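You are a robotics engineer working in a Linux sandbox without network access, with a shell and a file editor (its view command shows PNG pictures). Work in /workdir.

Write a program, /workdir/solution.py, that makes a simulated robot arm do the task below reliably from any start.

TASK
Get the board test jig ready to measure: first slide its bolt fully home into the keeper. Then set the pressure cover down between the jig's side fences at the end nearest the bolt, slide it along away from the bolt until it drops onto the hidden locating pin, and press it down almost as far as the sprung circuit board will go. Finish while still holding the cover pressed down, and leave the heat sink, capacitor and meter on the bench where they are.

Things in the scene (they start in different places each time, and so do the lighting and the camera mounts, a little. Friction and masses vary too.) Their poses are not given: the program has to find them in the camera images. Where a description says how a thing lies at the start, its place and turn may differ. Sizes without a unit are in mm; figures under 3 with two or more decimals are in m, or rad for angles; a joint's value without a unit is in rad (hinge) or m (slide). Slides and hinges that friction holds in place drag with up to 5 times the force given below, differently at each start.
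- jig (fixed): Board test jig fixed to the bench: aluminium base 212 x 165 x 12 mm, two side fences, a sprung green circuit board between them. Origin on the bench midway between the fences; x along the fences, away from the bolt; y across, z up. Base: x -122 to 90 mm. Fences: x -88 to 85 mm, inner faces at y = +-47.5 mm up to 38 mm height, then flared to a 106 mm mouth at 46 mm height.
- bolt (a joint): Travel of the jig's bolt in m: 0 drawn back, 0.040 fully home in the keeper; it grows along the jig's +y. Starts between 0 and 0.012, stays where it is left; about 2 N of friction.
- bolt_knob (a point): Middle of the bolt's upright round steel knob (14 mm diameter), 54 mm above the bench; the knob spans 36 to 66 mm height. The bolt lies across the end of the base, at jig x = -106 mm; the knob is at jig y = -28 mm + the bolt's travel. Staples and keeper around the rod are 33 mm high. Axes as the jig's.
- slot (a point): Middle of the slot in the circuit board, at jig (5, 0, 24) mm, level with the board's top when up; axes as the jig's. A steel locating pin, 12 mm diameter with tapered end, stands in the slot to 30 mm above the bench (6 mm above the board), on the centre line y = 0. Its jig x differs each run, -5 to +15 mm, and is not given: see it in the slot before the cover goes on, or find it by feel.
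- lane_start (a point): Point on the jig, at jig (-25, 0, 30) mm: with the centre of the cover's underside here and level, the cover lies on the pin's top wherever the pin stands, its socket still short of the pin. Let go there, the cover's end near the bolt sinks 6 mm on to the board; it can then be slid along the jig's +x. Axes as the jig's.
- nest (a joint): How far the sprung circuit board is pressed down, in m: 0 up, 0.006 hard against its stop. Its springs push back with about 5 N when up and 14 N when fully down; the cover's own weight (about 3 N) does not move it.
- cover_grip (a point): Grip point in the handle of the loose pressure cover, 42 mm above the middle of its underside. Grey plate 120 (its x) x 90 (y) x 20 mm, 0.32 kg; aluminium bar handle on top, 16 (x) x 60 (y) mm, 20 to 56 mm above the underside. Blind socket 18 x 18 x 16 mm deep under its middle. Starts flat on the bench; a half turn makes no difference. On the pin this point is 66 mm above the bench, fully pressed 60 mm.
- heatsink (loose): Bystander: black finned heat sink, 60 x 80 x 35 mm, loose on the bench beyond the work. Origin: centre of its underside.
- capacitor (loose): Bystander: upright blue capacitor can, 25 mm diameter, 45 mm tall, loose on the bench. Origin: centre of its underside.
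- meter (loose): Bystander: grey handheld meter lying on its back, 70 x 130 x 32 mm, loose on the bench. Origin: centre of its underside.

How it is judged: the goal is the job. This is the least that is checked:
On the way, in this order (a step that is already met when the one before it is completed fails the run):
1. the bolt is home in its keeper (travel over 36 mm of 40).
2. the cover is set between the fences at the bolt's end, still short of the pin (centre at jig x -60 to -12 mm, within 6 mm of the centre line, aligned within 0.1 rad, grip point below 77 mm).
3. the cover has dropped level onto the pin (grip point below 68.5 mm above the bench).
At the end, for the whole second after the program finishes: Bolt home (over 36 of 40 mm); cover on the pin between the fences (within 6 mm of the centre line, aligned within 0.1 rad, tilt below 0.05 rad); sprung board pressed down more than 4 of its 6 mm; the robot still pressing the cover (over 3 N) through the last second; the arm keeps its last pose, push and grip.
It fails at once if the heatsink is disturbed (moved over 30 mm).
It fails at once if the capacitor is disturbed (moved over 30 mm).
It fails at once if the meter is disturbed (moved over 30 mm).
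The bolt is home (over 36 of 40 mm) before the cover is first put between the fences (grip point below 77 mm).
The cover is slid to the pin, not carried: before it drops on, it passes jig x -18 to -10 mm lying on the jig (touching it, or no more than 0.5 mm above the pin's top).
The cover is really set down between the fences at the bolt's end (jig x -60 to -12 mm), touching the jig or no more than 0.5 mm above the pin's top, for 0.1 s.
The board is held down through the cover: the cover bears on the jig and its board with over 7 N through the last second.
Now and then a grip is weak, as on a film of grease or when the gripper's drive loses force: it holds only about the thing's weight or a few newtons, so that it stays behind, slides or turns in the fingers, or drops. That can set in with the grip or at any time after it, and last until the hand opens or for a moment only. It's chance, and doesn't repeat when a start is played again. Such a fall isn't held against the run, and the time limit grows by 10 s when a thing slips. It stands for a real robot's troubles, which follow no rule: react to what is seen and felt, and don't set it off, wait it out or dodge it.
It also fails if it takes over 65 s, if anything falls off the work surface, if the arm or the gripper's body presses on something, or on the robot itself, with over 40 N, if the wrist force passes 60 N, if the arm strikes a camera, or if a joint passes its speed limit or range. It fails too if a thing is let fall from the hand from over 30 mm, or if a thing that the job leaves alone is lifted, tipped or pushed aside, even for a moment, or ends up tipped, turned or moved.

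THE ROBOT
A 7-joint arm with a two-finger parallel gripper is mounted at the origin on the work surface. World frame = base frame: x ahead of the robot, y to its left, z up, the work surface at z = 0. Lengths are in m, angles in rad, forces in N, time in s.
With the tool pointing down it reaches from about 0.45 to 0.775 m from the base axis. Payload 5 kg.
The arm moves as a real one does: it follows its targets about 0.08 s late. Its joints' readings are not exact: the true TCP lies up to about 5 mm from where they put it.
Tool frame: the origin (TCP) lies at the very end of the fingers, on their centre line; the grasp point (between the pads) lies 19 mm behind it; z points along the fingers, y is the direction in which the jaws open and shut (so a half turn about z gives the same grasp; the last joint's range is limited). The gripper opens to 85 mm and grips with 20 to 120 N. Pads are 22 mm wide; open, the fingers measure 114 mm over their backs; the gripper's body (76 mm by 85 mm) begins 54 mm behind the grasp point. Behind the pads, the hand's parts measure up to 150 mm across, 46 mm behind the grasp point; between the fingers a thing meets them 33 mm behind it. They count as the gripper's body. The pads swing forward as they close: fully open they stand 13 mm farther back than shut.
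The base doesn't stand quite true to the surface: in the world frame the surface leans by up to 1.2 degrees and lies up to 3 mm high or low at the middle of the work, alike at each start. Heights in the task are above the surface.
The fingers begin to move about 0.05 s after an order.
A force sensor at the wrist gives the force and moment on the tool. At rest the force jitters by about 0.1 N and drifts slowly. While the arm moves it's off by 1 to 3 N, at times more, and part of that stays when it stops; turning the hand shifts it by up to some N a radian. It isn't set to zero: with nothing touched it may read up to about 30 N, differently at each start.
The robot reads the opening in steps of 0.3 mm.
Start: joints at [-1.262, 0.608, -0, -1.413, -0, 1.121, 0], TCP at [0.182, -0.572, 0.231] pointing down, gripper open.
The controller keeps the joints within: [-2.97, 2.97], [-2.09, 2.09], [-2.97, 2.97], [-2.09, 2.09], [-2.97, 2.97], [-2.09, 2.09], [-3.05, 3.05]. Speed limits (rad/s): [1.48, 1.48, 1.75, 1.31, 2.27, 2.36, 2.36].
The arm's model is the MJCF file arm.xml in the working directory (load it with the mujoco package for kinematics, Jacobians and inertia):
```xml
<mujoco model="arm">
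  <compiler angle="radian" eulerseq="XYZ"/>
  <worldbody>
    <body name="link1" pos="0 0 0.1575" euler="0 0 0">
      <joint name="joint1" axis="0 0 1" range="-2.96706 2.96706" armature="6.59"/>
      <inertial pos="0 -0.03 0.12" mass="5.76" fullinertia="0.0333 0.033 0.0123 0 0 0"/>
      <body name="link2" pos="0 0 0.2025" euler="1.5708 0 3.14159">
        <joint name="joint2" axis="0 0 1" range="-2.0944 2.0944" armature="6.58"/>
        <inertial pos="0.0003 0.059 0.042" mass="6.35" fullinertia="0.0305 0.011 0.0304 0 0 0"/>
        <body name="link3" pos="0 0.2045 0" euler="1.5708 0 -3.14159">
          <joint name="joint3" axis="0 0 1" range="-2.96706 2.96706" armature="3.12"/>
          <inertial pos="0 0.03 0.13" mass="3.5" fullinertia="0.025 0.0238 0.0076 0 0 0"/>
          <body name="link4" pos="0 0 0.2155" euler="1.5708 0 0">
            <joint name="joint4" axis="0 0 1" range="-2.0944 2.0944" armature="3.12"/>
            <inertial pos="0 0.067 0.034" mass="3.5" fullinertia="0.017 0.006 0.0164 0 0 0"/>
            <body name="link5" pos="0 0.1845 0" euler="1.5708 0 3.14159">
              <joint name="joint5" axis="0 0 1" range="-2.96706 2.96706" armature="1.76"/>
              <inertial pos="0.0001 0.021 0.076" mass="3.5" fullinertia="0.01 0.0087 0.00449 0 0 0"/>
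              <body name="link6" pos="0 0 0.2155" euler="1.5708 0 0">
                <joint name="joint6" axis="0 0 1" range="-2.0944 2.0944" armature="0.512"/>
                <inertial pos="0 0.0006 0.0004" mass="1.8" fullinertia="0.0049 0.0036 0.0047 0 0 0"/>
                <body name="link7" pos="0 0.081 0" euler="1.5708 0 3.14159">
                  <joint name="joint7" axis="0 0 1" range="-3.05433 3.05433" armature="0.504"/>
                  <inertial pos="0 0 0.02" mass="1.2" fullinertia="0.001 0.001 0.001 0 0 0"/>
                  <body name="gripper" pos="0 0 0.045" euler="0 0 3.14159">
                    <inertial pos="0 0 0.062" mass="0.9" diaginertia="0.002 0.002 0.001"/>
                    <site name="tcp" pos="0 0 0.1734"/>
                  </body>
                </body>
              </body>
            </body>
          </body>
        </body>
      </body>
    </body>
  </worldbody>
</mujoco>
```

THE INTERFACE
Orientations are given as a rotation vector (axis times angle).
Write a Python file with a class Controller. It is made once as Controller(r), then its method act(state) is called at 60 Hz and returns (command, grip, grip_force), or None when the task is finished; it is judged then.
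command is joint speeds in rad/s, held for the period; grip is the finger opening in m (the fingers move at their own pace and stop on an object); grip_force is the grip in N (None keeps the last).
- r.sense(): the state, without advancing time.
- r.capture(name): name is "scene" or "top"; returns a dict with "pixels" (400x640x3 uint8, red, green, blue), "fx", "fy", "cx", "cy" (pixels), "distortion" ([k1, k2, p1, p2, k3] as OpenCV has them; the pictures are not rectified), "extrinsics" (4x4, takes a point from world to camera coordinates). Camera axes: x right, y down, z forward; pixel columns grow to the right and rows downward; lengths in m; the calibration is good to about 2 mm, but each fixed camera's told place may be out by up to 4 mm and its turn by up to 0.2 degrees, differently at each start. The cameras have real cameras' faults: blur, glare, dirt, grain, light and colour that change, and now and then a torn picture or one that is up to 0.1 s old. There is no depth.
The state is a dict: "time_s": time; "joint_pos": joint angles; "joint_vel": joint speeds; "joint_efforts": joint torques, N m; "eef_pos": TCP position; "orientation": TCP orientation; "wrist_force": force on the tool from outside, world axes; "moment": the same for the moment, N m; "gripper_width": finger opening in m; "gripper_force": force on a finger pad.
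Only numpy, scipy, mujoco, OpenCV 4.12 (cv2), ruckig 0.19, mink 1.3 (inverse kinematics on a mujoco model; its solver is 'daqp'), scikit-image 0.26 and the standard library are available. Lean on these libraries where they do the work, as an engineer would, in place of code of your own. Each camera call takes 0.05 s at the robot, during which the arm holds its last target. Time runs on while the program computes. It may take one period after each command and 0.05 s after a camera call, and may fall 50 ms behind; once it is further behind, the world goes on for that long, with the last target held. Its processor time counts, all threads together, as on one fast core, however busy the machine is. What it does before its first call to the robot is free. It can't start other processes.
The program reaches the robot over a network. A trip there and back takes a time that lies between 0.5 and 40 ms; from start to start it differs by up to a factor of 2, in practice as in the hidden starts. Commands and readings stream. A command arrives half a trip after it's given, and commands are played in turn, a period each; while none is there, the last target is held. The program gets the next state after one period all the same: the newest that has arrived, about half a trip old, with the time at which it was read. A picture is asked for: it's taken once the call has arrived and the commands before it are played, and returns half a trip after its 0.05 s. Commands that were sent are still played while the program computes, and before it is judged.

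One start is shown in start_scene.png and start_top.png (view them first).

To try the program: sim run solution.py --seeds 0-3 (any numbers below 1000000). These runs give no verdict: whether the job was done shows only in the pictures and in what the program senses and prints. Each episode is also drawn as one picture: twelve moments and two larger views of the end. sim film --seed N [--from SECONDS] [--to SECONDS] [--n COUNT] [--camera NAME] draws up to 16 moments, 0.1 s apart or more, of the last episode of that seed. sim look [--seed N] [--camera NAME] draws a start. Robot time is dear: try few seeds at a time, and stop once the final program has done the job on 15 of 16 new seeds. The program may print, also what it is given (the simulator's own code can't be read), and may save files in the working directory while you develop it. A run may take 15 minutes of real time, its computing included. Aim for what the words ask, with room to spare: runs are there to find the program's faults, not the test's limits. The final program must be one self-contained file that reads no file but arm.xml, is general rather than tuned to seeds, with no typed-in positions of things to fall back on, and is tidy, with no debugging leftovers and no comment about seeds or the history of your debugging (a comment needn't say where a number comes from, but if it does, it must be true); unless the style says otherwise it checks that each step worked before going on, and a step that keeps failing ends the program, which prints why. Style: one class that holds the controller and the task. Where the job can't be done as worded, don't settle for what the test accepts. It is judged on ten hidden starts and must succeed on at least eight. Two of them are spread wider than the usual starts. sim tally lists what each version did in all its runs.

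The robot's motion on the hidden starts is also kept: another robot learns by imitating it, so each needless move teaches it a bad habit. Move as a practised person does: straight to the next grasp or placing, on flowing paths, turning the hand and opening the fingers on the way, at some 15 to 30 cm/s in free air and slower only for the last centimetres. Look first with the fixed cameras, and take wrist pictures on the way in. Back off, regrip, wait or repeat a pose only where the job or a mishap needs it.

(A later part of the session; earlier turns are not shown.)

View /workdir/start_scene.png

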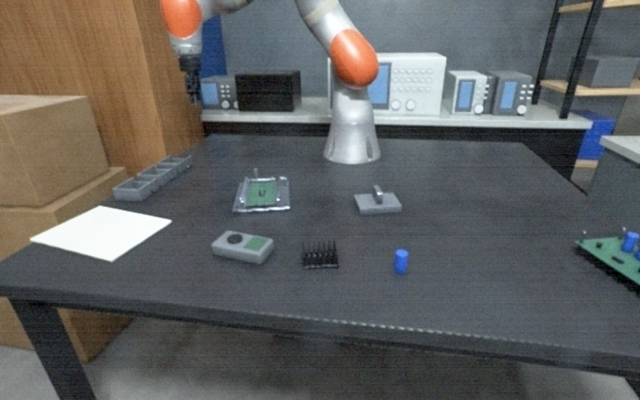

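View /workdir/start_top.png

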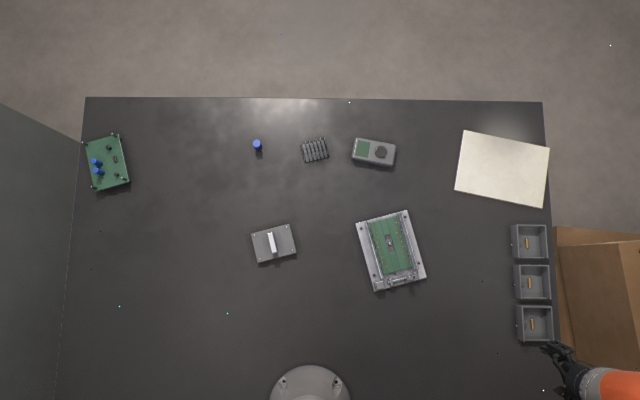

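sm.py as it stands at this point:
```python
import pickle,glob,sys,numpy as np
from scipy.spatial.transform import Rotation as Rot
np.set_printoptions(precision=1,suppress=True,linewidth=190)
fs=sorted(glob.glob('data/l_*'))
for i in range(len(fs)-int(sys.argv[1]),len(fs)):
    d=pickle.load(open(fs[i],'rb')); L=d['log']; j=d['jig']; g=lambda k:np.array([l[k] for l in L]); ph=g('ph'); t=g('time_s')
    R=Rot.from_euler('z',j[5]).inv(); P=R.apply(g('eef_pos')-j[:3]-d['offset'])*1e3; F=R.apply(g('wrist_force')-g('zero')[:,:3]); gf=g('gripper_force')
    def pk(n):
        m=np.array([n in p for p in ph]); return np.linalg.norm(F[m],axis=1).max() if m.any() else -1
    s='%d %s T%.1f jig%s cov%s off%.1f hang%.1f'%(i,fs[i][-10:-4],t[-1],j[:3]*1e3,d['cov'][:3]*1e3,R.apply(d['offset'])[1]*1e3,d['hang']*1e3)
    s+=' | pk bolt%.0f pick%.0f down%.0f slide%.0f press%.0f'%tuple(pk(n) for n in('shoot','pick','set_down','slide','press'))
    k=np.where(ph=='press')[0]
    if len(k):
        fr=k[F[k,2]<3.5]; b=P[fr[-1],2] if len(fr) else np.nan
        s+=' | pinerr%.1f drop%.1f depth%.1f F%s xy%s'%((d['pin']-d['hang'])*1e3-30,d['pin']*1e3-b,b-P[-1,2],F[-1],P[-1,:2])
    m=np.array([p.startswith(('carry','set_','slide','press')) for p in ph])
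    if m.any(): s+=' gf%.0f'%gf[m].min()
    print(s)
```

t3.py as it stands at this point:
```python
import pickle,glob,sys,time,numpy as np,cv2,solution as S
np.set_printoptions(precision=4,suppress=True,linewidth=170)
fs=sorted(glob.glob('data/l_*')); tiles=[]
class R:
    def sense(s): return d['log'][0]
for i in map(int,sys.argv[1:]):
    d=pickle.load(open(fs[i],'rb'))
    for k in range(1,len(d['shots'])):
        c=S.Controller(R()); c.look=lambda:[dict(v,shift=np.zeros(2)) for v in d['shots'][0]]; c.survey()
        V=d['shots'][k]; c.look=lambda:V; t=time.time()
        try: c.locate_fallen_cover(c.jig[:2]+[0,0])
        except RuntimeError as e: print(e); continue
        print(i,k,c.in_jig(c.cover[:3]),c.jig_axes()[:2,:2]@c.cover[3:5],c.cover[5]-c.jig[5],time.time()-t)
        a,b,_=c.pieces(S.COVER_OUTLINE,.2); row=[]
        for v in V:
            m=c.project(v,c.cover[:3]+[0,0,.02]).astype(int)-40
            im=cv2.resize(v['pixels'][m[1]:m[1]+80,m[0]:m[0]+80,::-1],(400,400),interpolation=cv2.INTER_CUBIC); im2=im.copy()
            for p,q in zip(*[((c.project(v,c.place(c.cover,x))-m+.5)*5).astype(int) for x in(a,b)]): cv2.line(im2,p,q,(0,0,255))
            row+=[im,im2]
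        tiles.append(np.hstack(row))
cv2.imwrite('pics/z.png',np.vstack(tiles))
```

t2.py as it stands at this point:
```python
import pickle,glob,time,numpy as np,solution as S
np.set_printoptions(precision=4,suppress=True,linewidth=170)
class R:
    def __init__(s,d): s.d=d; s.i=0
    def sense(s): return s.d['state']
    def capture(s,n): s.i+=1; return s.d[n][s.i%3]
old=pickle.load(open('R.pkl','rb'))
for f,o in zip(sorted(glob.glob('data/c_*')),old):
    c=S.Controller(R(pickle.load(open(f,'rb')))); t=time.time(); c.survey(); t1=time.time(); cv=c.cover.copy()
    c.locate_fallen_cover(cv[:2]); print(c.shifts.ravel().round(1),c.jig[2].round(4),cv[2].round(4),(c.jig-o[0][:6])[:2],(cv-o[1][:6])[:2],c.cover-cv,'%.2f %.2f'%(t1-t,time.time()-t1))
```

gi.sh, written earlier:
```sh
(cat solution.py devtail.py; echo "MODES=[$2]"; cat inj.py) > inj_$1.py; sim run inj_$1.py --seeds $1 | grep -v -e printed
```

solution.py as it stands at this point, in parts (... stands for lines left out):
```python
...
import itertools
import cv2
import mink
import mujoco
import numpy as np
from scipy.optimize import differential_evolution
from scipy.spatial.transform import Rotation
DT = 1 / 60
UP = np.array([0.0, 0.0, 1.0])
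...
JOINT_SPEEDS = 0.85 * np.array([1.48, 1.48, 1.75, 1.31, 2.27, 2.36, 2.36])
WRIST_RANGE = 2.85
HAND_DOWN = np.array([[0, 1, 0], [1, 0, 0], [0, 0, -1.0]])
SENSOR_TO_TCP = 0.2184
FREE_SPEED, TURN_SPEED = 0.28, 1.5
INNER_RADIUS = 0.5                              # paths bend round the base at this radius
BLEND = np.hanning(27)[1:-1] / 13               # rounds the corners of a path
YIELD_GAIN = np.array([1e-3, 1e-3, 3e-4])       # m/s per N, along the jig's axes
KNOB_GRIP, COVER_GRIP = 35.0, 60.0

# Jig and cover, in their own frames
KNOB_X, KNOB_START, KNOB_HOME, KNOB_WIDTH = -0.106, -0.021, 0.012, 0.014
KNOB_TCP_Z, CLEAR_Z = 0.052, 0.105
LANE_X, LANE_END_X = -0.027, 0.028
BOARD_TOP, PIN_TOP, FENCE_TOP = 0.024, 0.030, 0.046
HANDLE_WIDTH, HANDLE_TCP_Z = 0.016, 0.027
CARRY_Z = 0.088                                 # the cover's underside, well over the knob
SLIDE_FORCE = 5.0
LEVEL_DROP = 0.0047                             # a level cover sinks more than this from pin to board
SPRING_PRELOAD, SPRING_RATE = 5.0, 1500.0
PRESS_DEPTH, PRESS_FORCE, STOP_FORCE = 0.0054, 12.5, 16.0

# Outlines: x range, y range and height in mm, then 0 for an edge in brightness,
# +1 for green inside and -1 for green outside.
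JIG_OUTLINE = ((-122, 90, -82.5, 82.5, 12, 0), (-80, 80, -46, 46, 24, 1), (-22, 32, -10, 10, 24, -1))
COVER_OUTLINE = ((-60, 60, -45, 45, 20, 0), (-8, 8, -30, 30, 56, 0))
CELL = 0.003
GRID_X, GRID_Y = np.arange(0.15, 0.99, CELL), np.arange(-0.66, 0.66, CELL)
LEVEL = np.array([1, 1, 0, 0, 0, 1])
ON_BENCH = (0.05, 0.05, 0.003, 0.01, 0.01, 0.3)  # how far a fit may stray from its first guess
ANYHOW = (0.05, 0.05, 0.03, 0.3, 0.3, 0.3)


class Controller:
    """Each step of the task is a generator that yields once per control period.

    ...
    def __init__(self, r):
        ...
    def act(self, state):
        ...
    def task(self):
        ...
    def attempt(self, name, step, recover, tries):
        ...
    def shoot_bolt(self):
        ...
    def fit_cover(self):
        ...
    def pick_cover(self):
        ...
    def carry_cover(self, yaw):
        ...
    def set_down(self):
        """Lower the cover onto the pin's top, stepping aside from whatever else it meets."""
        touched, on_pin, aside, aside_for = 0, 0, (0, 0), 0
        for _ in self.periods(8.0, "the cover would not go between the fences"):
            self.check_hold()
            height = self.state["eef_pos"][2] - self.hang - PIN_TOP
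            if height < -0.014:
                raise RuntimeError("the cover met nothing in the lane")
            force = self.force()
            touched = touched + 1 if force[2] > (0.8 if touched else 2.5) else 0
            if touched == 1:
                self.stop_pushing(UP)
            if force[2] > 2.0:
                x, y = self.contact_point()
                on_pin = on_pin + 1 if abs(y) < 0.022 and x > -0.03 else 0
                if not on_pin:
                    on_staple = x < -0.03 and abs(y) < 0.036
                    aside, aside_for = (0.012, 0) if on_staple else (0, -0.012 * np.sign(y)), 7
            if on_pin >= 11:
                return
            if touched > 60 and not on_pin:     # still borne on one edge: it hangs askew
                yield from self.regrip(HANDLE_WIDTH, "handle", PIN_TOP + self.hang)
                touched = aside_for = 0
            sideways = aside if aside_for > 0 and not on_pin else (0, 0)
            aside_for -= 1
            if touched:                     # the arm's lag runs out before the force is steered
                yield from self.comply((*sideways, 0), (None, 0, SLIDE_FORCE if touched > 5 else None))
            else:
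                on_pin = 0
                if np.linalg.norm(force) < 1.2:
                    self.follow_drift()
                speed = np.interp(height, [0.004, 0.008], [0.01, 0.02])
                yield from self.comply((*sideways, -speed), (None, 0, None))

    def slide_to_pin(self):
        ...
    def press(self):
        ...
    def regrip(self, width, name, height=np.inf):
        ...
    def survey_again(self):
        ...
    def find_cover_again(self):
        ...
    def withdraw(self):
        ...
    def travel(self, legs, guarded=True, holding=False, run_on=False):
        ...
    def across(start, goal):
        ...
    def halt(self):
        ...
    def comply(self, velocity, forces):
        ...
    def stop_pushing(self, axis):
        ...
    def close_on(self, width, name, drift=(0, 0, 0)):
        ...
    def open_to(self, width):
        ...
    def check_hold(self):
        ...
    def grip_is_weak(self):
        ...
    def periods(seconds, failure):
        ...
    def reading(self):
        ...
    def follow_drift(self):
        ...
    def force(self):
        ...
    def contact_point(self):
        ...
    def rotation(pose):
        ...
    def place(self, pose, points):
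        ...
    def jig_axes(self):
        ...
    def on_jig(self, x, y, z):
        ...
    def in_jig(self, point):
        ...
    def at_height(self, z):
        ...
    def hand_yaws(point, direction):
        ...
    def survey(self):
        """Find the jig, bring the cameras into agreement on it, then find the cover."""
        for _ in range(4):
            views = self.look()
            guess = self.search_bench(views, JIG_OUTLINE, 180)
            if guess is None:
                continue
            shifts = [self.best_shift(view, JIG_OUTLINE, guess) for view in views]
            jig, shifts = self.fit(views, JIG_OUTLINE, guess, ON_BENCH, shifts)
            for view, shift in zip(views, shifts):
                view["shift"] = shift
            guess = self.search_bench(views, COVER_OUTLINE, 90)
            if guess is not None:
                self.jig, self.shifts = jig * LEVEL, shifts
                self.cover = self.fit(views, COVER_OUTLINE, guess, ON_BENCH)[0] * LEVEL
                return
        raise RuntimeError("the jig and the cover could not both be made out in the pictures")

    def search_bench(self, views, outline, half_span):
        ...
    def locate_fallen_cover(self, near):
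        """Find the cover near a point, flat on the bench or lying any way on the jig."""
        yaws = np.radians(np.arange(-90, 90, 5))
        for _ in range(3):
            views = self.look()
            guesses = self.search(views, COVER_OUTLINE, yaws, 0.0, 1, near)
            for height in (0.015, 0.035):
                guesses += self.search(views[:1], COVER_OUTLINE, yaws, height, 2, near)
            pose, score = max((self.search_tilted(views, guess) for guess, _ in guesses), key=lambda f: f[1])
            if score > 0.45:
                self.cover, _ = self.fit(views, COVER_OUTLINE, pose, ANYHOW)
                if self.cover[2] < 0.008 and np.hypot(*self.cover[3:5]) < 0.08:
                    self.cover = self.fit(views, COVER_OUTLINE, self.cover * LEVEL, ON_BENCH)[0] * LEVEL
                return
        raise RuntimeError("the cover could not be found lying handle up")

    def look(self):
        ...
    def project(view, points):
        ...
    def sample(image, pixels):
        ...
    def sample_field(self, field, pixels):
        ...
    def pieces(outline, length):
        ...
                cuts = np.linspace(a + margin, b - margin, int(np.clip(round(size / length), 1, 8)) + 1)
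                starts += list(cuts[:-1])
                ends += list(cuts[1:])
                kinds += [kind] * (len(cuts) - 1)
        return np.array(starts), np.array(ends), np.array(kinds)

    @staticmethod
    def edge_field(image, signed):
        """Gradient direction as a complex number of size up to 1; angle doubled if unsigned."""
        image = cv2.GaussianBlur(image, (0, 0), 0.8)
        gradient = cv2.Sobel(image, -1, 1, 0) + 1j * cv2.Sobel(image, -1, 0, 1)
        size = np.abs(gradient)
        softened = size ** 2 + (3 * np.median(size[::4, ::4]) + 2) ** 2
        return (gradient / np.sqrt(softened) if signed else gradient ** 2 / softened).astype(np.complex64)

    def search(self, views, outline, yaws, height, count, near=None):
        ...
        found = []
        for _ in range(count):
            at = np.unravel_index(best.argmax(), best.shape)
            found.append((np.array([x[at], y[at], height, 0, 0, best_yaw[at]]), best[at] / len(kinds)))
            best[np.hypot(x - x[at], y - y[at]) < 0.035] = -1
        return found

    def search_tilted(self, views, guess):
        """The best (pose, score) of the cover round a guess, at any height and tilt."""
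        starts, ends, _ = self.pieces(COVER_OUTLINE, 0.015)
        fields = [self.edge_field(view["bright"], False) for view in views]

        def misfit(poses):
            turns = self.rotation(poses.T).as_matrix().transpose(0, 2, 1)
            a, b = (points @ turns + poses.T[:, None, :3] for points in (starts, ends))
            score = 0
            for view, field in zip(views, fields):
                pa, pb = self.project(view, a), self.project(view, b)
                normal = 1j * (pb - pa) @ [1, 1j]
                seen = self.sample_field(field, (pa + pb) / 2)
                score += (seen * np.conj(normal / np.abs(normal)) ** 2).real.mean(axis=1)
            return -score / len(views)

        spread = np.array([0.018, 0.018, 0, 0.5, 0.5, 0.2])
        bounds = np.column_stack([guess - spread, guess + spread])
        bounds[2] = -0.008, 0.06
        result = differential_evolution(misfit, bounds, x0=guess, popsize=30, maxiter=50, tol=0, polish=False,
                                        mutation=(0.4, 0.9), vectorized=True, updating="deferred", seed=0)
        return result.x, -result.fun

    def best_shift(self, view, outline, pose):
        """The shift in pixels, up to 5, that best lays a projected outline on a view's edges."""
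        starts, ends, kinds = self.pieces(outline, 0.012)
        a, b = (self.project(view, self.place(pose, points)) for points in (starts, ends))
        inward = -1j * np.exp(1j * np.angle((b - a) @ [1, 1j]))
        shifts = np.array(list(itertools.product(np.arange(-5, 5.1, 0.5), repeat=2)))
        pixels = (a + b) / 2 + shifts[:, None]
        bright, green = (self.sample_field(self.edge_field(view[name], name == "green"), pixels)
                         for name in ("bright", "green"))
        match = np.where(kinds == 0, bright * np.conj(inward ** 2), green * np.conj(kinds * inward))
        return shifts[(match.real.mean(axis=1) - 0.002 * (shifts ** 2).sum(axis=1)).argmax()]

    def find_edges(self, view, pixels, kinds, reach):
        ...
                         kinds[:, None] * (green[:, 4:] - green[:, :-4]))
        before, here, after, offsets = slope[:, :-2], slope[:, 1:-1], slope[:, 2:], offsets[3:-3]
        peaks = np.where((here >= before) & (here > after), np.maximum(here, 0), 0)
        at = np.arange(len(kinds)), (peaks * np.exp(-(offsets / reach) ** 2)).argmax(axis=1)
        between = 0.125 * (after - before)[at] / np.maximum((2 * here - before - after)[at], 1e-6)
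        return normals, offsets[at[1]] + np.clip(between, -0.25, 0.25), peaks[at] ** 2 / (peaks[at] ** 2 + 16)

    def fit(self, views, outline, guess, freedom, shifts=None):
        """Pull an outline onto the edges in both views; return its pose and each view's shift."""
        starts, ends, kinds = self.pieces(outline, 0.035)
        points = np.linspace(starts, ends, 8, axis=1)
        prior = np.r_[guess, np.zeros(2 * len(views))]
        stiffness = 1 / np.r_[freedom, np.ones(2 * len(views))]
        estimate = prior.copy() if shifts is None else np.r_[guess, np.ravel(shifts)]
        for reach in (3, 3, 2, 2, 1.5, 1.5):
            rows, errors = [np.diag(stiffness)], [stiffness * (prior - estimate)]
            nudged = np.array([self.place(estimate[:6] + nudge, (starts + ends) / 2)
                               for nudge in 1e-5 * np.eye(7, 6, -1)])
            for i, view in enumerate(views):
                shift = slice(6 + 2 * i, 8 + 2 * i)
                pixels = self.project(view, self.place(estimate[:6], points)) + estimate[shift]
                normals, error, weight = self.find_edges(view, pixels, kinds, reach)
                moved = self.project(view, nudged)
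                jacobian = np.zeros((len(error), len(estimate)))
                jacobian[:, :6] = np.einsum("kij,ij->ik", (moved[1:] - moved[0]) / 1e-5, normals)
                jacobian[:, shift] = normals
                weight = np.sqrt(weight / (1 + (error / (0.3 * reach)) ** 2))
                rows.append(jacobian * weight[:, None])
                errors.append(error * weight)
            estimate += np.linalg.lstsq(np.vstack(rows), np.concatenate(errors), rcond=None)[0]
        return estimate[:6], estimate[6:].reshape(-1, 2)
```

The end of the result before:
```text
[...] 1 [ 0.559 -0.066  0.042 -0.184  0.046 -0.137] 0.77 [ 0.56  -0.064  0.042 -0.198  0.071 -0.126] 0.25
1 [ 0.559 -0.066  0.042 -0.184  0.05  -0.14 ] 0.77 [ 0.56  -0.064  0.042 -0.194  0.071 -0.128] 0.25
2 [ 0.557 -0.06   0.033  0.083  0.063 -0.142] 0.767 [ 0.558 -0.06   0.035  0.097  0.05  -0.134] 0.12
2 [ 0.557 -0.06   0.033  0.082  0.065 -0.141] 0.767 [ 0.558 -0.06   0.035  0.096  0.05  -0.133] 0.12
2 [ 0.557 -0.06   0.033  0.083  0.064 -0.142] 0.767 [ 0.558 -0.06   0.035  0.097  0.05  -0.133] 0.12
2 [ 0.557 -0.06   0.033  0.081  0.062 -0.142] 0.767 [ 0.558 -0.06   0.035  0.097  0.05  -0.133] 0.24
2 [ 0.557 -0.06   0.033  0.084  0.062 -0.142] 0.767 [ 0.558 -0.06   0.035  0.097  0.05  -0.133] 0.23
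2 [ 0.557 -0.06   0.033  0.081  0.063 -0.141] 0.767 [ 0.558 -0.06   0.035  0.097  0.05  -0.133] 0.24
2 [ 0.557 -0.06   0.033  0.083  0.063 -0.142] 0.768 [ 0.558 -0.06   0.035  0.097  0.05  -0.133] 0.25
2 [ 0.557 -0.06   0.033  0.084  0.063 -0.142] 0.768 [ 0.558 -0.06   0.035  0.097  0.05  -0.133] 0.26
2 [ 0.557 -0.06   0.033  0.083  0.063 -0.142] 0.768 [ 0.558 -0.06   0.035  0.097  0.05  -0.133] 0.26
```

```bash
cd /workdir; cp edh.py ed.py; cat >> ed.py <<'E'
between('        touched, on_pin, aside','    def press','''        touched, on_pin, on_edge, aside, aside_for = 0, 0, 0, (0, 0), 0
        for _ in self.periods(6.0, "the cover would not go between the fences"):
            self.check_hold()
            height = self.state["eef_pos"][2] - self.hang - PIN_TOP
            if height < -0.014:
                raise RuntimeError("the cover met nothing in the lane")
            force = self.force()
            touched = touched + 1 if force[2] > (0.8 if touched else 2.5) else 0
            if touched == 1:
                self.stop_pushing(UP)
            if force[2] > 2.0:
                x, y = self.contact_point()
                if abs(y) > 0.022 or x < -0.03:
                    on_staple = x < -0.03 and abs(y) < 0.036
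                    aside = (0.012, 0) if on_staple else (0, -0.012 * np.sign(y))
                    on_pin, aside_for = 0, 7
                elif abs(force[1]) < 0.5 * force[2]:
                    on_pin, aside_for = on_pin + 1, 0
            if on_pin >= 11:
                return
            on_edge += touched and not on_pin
            if on_edge == 60:               # stepping aside doesn't help, so it hangs askew
                yield from self.regrip(HANDLE_WIDTH, "handle", PIN_TOP + self.hang)
                on_edge, aside_for = 61, 0
            sideways = aside if aside_for > 0 else (0, 0)
            aside_for -= 1
            if touched:                     # the arm's lag runs out before the force is steered
                yield from self.comply((*sideways, 0), (None, 0, SLIDE_FORCE if touched > 5 else None))
            else:
                on_pin = 0
                if np.linalg.norm(force) < 1.2:
                    self.follow_drift()
                speed = np.interp(height, [0.004, 0.008], [0.01, 0.02])
                yield from self.comply((*sideways, -speed), (None, 0, None))

    def slide_to_pin(self):
        """Slide with a light downward push until the pin's top gives way to the socket."""
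        levels, unloaded, on_edge, regripped = [], 0, 0, False
        for _ in self.periods(5.0, "the cover would not slide"):
            if not regripped and (on_edge >= 5 or self.grip_is_weak()):
                yield from self.regrip(HANDLE_WIDTH, "handle", PIN_TOP + self.hang)
                levels, regripped = [], True
            self.check_hold()
            force = self.force()
            x, _, z = self.in_jig(self.state["eef_pos"])
            if x > LANE_END_X:
                raise RuntimeError("the cover slid past the pin")
            levels.append(z)
            on_edge = on_edge + 1 if force[2] > 3 and abs(self.contact_point()[1]) > 0.03 else 0
            unloaded = unloaded + 1 if force[2] < 1.5 and len(levels) > (30 if regripped else 10) else 0
            against_pin = -force[0] > 4 + force[2] and len(levels) > 10
            if unloaded >= 2 or against_pin:
                break
            yield from self.comply((min(0.022, 0.003 * len(levels)), 0, 0), (None, 0, SLIDE_FORCE))
        self.pin_level = np.median(levels[-20:])
        if against_pin:
            self.stop_pushing(self.jig_axes()[0])
        else:                               # on to the middle of the socket while starting down
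            for share in np.linspace(0.8, 0.2, 7):
                yield from self.comply((0.022 * share, 0, -0.011 * (1 - share)), (0, 0, None))

''')
rep("on_edge += touched and not on_pin","on_edge += touched > 0 and not on_pin")
open('solution.py','w').write(s)
E
python ed.py
(sh gi.sh 32 "('roll',-0.2,0.018)" > o1 & sh gi.sh 34 "('lean',(-.027,.035,.1))" >o2 &  sh gi.sh 35 "('lean',(-.0,-.08,.5))" >o3 & sh gi.sh 36 "('drop',(0.07,0.004))" >o4 ; wait); cat o1 o2 o3 o4;  python sm.py 4; python t3.py 18 19 20 21
```

View /workdir/pics/z.png

```text
seed 32: ran (15.92 s, 0.18 s of it while the program computed)
  peaks (forces smoothed over 0.04 s; joint_speed as a share of its limit): {'wrist_N': 20.1, 'joint_speed': 0.85}
    MODE ('roll', -0.2, 0.018)
    cover [ 0.5155  0.1488  0.     -0.      0.      0.7106] in jig [-0.0451  0.2048  0.    ]
    9.8 s: the grip on the handle is weak or askew, taking it afresh
    13.3 s: the grip on the handle is weak or askew, taking it afresh
    Done: bolt home, cover on the pin and held pressed down.
    data/l_1799214070101657555.pkl
seed 32 drawn, picture: /workdir/pics/film_35_32.png
1 run
seed 34: ran (27.73 s, 0.93 s of it while the program computed)
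  peaks (forces smoothed over 0.04 s; joint_speed as a share of its limit): {'wrist_N': 14.39, 'joint_speed': 0.7}
    MODE ('lean', (-0.027, 0.035, 0.1))
    cover [ 0.5955 -0.2593 -0.     -0.      0.      1.2118] in jig [ 0.0169 -0.4984  0.    ]
    12.5 s, cover: injected
    cover [0.4968 0.2426 0.0366 0.2907 0.0435 0.1031] in jig [-0.0272  0.0112  0.0366]
    Done: bolt home, cover on the pin and held pressed down.
    data/l_1799214072578141067.pkl
seed 34 drawn, picture: /workdir/pics/film_34_34.png
1 run
seed 35: ran (25.69 s, 0.92 s of it while the program computed)
  peaks (forces smoothed over 0.04 s; joint_speed as a share of its limit): {'wrist_N': 13.9, 'joint_speed': 0.85}
    MODE ('lean', (-0.0, -0.08, 0.5))
    cover [ 0.6156  0.0797  0.     -0.      0.     -1.3037] in jig [0.2126 0.3445 0.    ]
    9.8 s, cover: injected
    cover [ 0.5918 -0.4463  0.     -0.      0.      0.0967] in jig [ 0.0278 -0.1486  0.    ]
    Done: bolt home, cover on the pin and held pressed down.
    data/l_1799214072180550811.pkl
seed 35 drawn, picture: /workdir/pics/film_33_35.png
1 run
seed 36: ran (25.03 s, 2.37 s of it while the program computed)
  peaks (forces smoothed over 0.04 s; joint_speed as a share of its limit): {'wrist_N': 62.28, 'joint_speed': 0.58}
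    MODE ('drop', (0.07, 0.004))
    cover [ 0.484  -0.1739 -0.     -0.      0.     -0.9873] in jig [ 0.0032 -0.3658  0.    ]
    11.0 s, cover: the cover slipped out of the grip
    cover [ 0.4763  0.1927  0.017  -0.0041 -0.0717 -0.0632] in jig [-0.0295 -0.0006  0.017 ]
    15.7 s, cover: the hand bumped into something
    cover [ 0.4763  0.1928  0.0167 -0.0076 -0.0712 -0.0618] in jig [-0.0295 -0.0005  0.0167]
    20.3 s, cover: the hand bumped into something
    cover [ 0.4763  0.1928  0.0167 -0.0106 -0.0699 -0.0622] in jig [-0.0295 -0.0006  0.0167]
    25.0 s, cover: the hand bumped into something
    Giving up: the cover step failed 4 times
    data/l_1799214072793241624.pkl
seed 36 drawn, picture: /workdir/pics/film_36_36.png
1 run
18 657555 T14.6 jig[535.1 -59.3   0. ] cov[515.5 148.8  18. ] off-0.8 hang27.0 | pk bolt25 pick22 down33 slide13 press14 | pinerr3.1 drop4.0 depth6.5 F[-0.6 -0.1 13.6] xy[6.1 7. ] gf0
19 550811 T24.4 jig[ 519.5 -313.2    0. ] cov[ 591.8 -446.3    0. ] off-0.3 hang27.2 | pk bolt17 pick13 down13 slide5 press13 | pinerr-0.8 drop5.9 depth5.4 F[-0.8  0.3 13. ] xy[14.   0.1] gf59
20 141067 T26.4 jig[525.8 227.6  -0. ] cov[496.8 242.6  36.6] off6.9 hang26.0 | pk bolt19 pick12 down12 slide6 press13 | pinerr0.2 drop4.8 depth5.8 F[-0.7 -0.6 13. ] xy[15.  -0.1] gf59
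21 241624 T25.0 jig[505.5 188.   -0. ] cov[476.3 192.8  16.7] off3.3 hang27.2 | pk bolt22 pick9 down-1 slide-1 press-1 gf0
19 1 [ 0.0278 -0.1489  0.    ] [0. 0.] -0.21675599871604684 0.773453950881958
20 1 [-0.0272  0.0181  0.0366] [0.2937 0.0119] -0.004767106237309804 0.7730367183685303
21 1 [-0.0295  0.0027  0.017 ] [ 0.0008 -0.0718] 0.005084894608164303 0.7655682563781738
21 2 [-0.0295  0.0027  0.0167] [-0.0027 -0.0716] 0.006444160856503296 0.7611634731292725
21 3 [-0.0295  0.0027  0.0167] [-0.0058 -0.0705] 0.006069480571218172 0.7470238208770752
```

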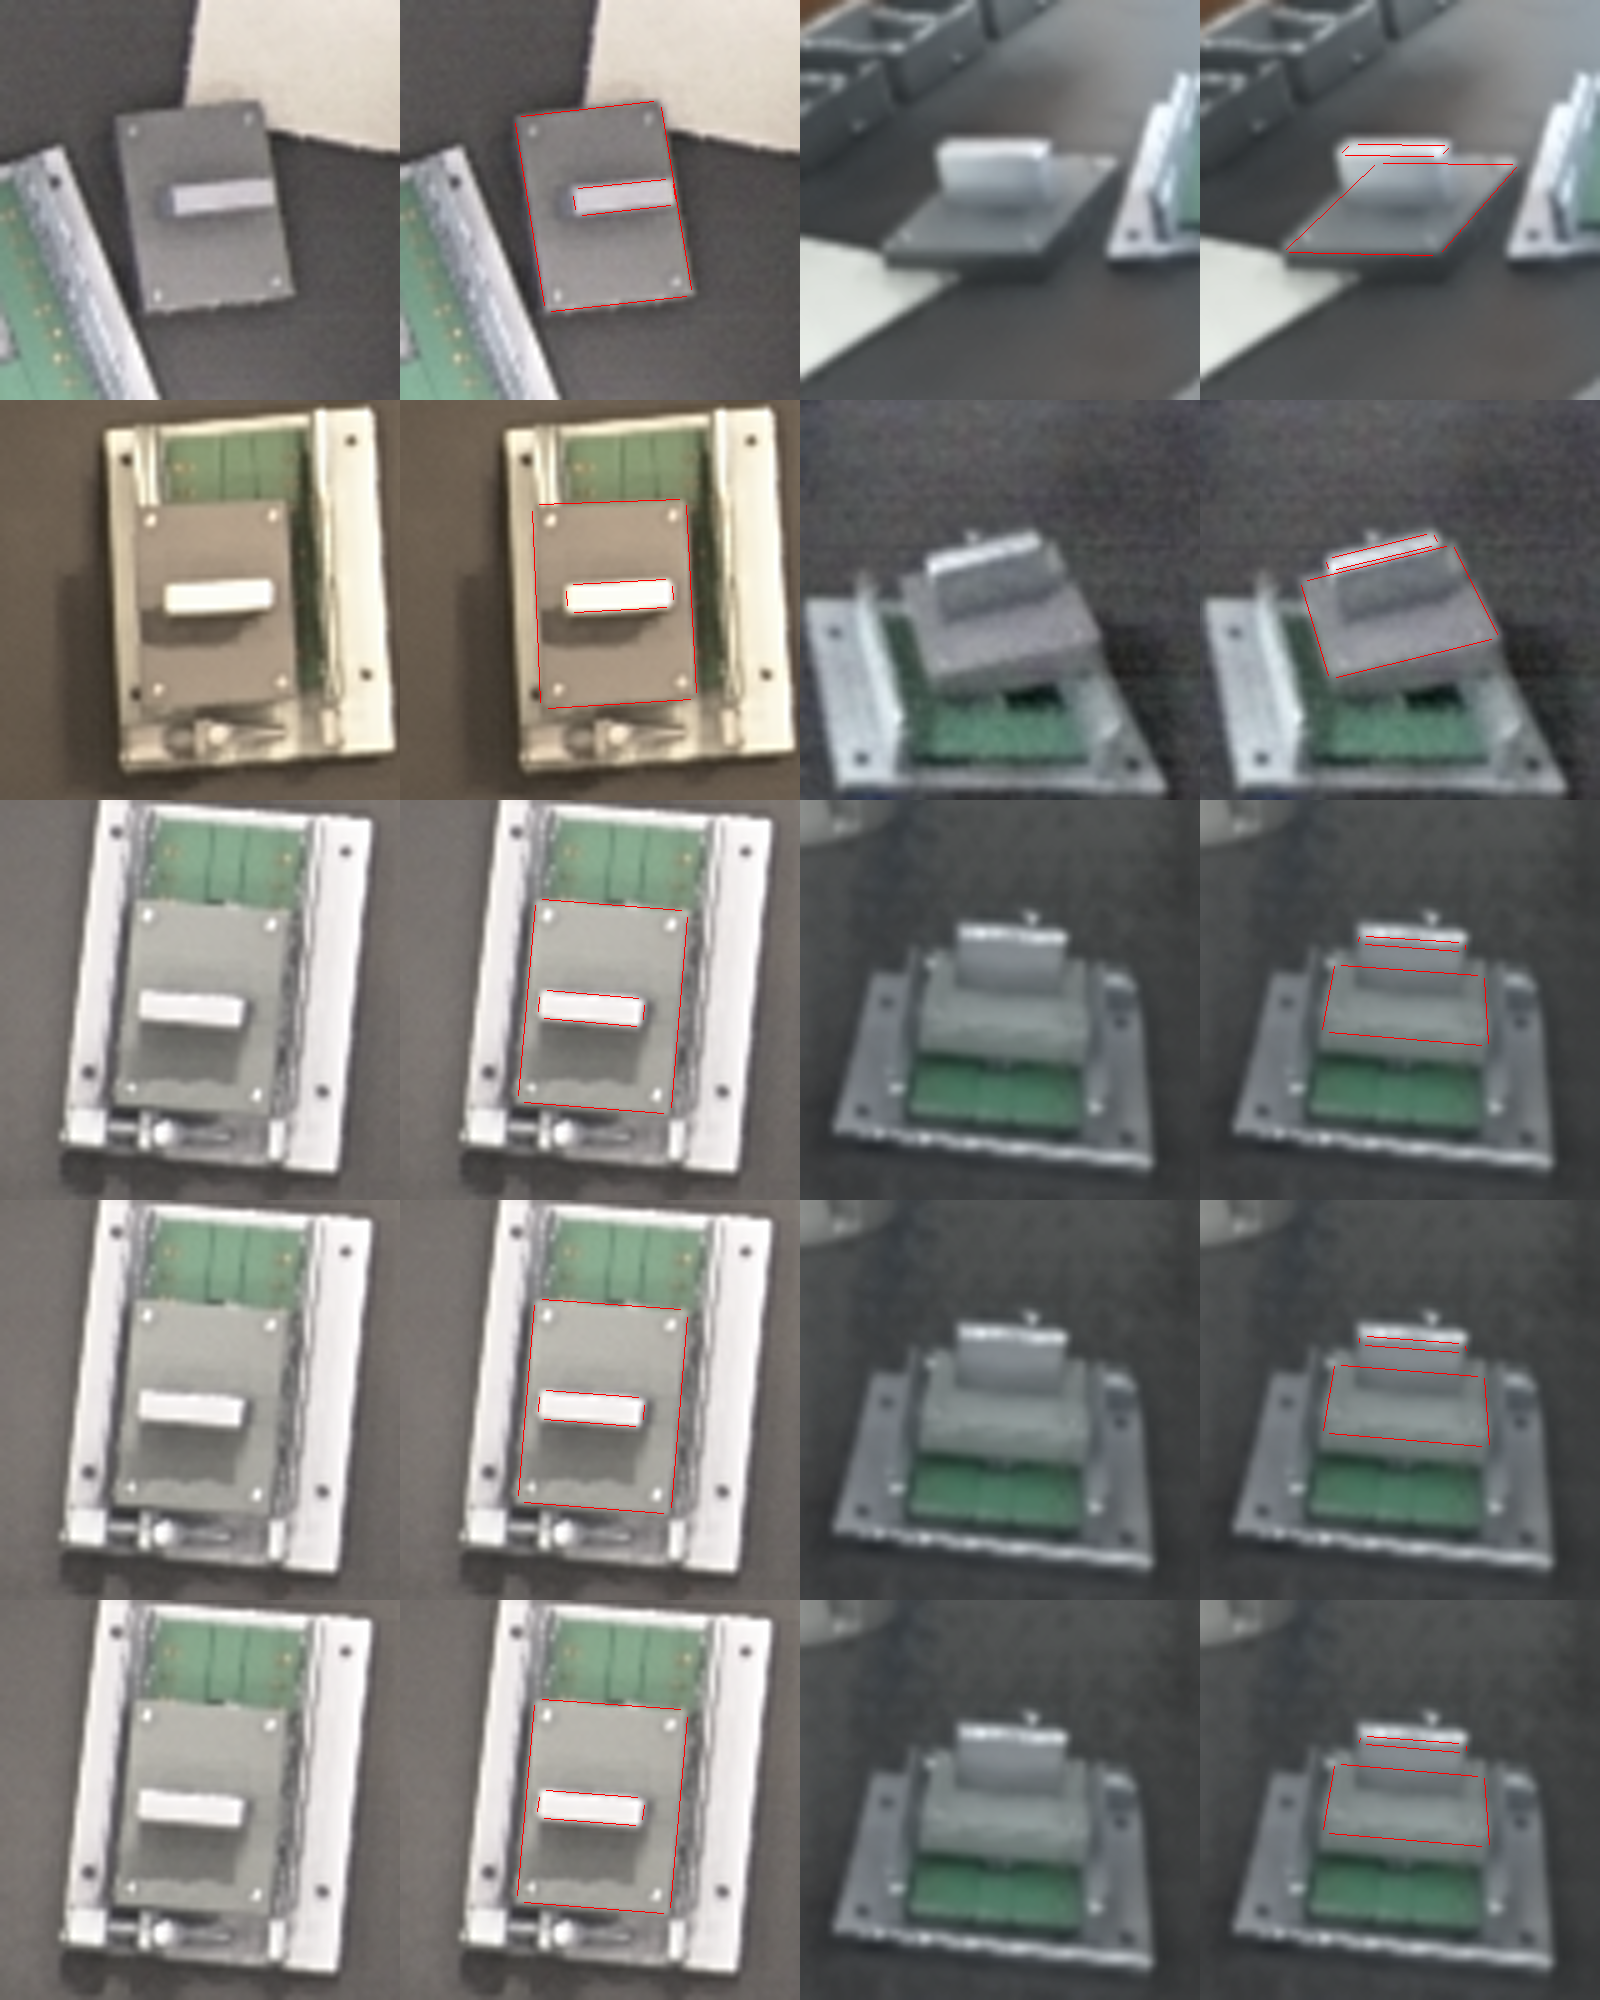

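```bash
cd /workdir; cp edh.py ed.py; cat >> ed.py <<'E'
between('    def search_tilted','    def best_shift','''    def search_resting(self, views, guess):
        """The best (pose, score) of the cover round a guess, at any tilt but resting on something."""
        starts, ends, _ = self.pieces(COVER_OUTLINE, 0.015)
        handle = starts[:, 2] > 0.05        # its top is brighter than what is round it
        fields = [[self.edge_field(view["bright"], signed, floor=30) for signed in (True, False)]
                  for view in views]

        def rested(poses):
            return poses + np.outer(self.resting_height(poses), [0, 0, 1, 0, 0, 0])

        def misfit(columns):
            poses = rested(columns.T)
            turns = self.rotation(poses).as_matrix().transpose(0, 2, 1)
            a, b = (points @ turns + poses[:, None, :3] for points in (starts, ends))
            score = 0
            for view, pair in zip(views, fields):
                pa, pb = self.project(view, a), self.project(view, b)
                inward = -1j * np.exp(1j * np.angle((pb - pa) @ [1, 1j]))
                signed, plain = (self.sample_field(field, (pa + pb) / 2) for field in pair)
                score += np.where(handle, signed / inward, plain / inward ** 2).real.mean(axis=1)
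            return poses[:, 2] - score / len(views)         # of two alike, the lower is likelier

        middle, spread = guess * LEVEL, np.array([0.018, 0.018, 0.002, 0.55, 0.55, 0.2])
        result = differential_evolution(misfit, np.column_stack([middle - spread, middle + spread]), x0=middle,
                                        strategy="randtobest1bin", popsize=25, maxiter=70, tol=0, polish=False,
                                        recombination=0.9, vectorized=True, updating="deferred", seed=0)
        return rested(result.x[None])[0], -result.fun

    def resting_height(self, poses):
        """The height at which the cover, lowered at each pose's place and tilt, meets the bench or jig."""
        turns = self.jig_axes() @ self.rotation(poses).as_matrix()
        middles = ((poses[:, :3] - self.jig[:3]) @ self.jig_axes().T * [1, 1, 0])[:, None]
        x, y, z = (COVER_CORNERS @ turns.transpose(0, 2, 1) + middles).T
        floor = np.select([(abs(x) < 0.08) & (abs(y) < 0.05), (abs(x + 0.016) < 0.106) & (abs(y) < 0.082)],
                          [BOARD_TOP, BASE_TOP])
        u, v, w = ((JIG_PEAKS - middles) @ turns).T
        lift = w / turns[:, 2, 2]
        under = (abs(u - lift * turns[:, 2, 0]) < 0.06) & (abs(v - lift * turns[:, 2, 1]) < 0.045)
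        return np.maximum((floor - z).max(axis=0), (lift * under).max(axis=0))

''')
between('            pose, score = max((self.search_tilted','        raise RuntimeError("the cover could not be found','''            pose, score = max((self.search_resting(views, guess) for guess, _ in guesses), key=lambda f: f[1])
            if score > 0.25:
                on_bench = pose[2] < 0.005
                self.cover = self.fit(views, COVER_OUTLINE, pose * LEVEL)[0] * LEVEL if on_bench else pose
                return
''')
s=s.replace(", ON_BENCH, shifts",", shifts").replace("guess, ON_BENCH)","guess)").replace("guess, freedom, shifts","guess, shifts").replace("np.r_[freedom,","np.r_[FIT_FREEDOM,")
between("ON_BENCH = ","\n\nclass","FIT_FREEDOM = (0.05, 0.05, 0.003, 0.01, 0.01, 0.3)     # how far a fit may stray from its guess\n")
rep("BOARD_TOP, PIN_TOP, FENCE_TOP = 0.024,","BASE_TOP, BOARD_TOP, PIN_TOP, FENCE_TOP = 0.012, 0.024,")
rep("\n# Outlines","""
# What a fallen cover can rest on: the pin, knob, keeper and fence tops, or its own corners.
JIG_PEAKS = np.array([(0.005, 0, PIN_TOP), (KNOB_X, KNOB_HOME, 0.066), (KNOB_X, 0.064, 0.033)]
                     + [(x, y, FENCE_TOP) for x in np.linspace(-0.088, 0.085, 30) for y in (-0.054, 0.054)])
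COVER_CORNERS = np.array([(x, y, 0) for x in (-0.06, 0.06) for y in (-0.045, 0.045)])

# Outlines""")
rep("def edge_field(image, signed):","def edge_field(image, signed, floor=2):")
rep("[::4, ::4]) + 2)","[::4, ::4]) + floor)")
open('solution.py','w').write(s)
E
python ed.py; sed -i 's/V=d\[.shots.\]\[k\];/V=d["shots"][k]\n        if i==21 and k>1: continue\n        o=c.search_resting; c.search_resting=lambda *a:(lambda r:(print("   ",r[0],round(r[1],3)),r)[1])(o(*a));/' t3.py; python t3.py 16 17 19 20 21; python t2.py | cut -d']' -f4-
```

View /workdir/pics/z.png

```text
    [ 0.5614 -0.0562  0.0304 -0.0305  0.0516 -0.1049] 0.612
    [ 0.5598 -0.0629  0.0305  0.016   0.0627 -0.1282] 0.62
    [ 0.5175 -0.0528  0.0263 -0.0807 -0.0959 -0.0573] 0.425
    [ 0.5597 -0.0629  0.0304  0.016   0.0629 -0.1264] 0.62
    [ 0.5215 -0.055   0.0445  0.0734 -0.3077 -0.1447] 0.422
16 1 [ 0.0249 -0.0006  0.0305] [0.0081 0.0642] -0.00473098877101559 1.1412711143493652
    [ 0.5569 -0.0602  0.0329  0.098   0.0587 -0.1555] 0.632
    [ 0.557  -0.0603  0.0329  0.0969  0.0616 -0.156 ] 0.632
    [ 0.5199 -0.0534  0.0463  0.1034 -0.3207 -0.1272] 0.44
    [ 0.557  -0.0603  0.0329  0.0969  0.0616 -0.156 ] 0.632
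    [ 0.5206 -0.049   0.047   0.0562 -0.3862  0.0059] 0.444
16 2 [0.0218 0.0018 0.0329] [0.09   0.0703] -0.032098299079378514 1.2508344650268555
    [ 0.6334 -0.0756  0.0018 -0.02    0.046  -0.2684] 0.872
    [ 0.6334 -0.0756  0.0018 -0.02    0.046  -0.2684] 0.872
    [ 0.8219 -0.1687  0.0113 -0.0856 -0.1612 -1.3612] 0.486
    [ 0.6331 -0.0757  0.0016 -0.0175  0.0449 -0.2681] 0.872
    [ 0.8123 -0.1719  0.0067 -0.098  -0.0643 -1.4768] 0.458
17 1 [-0.0465  0.1581  0.    ] [0. 0.] -0.07932883162127846 1.1910135746002197
    [ 0.5906 -0.4467  0.0014 -0.0177  0.0361  0.0892] 0.8
    [ 0.5906 -0.4467  0.0014 -0.0149  0.0339  0.0873] 0.8
    [ 0.5624 -0.3021  0.0498  0.0188 -0.0973 -1.2485] 0.337
    [ 0.5906 -0.4466  0.0015 -0.0152  0.0329  0.0877] 0.8
    [ 0.5627 -0.3017  0.0495  0.0315 -0.1006 -1.2485] 0.338
19 1 [ 0.0278 -0.1489  0.    ] [0. 0.] -0.2162081229325024 1.1692988872528076
    [ 0.5362  0.2421  0.0482  0.3289 -0.1181  0.0584] 0.553
    [0.4956 0.2423 0.0356 0.2793 0.0489 0.1185] 0.778
    [ 0.5587  0.2582  0.0552  0.3882 -0.1669  1.5956] 0.351
    [0.4956 0.2422 0.0355 0.2724 0.0504 0.1171] 0.779
    [ 0.536   0.2423  0.0484  0.3351 -0.1157  0.0599] 0.553
20 1 [-0.0284  0.0178  0.0355] [0.2763 0.0208] 0.009292300055475142 1.1390175819396973
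    [ 0.4787  0.1904  0.0231 -0.0805 -0.1455 -0.0626] 0.637
    [ 0.4786  0.1904  0.0232 -0.0821 -0.1433 -0.0612] 0.637
    [ 0.5229  0.186   0.0379 -0.1239 -0.1056 -0.0382] 0.52
    [ 0.4787  0.1904  0.0232 -0.0807 -0.143  -0.0624] 0.637
    [ 0.5132  0.1847  0.0445 -0.0898  0.2458  0.0091] 0.514
21 1 [-0.027   0.0006  0.0231] [-0.0704 -0.1506] 0.0057172366573921 1.1762690544128418
 [ 0.     -0.      0.      0.      0.     -0.0016] 0.21 1.14
 [-0.0001  0.      0.      0.      0.      0.0001] 0.21 1.17
 [-0.     -0.      0.      0.      0.     -0.0004] 0.20 1.17
 [0.     0.0001 0.     0.     0.     0.0018] 0.21 1.16
 [-0.0024 -0.0003  0.0052 -0.0429  0.0862 -0.0017] 0.20 1.16
 [ 0.    -0.     0.     0.     0.    -0.001] 0.20 1.13
 [ 0.      0.      0.      0.      0.     -0.0001] 0.20 1.12
 [-0.     -0.      0.      0.      0.      0.0006] 0.20 1.14
 [ 0.      0.      0.     -0.      0.     -0.0005] 0.21 1.14
 [ 0.     -0.      0.      0.      0.     -0.0004] 0.21 1.15
 [-0.     -0.      0.      0.      0.      0.0005] 0.21 1.13
 [-0.      0.      0.      0.      0.     -0.0007] 0.21 1.19
 [ 0.     -0.0001  0.      0.      0.      0.0013] 0.21 1.18
 [-0.     -0.0001  0.      0.      0.      0.0004] 0.21 1.14
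```

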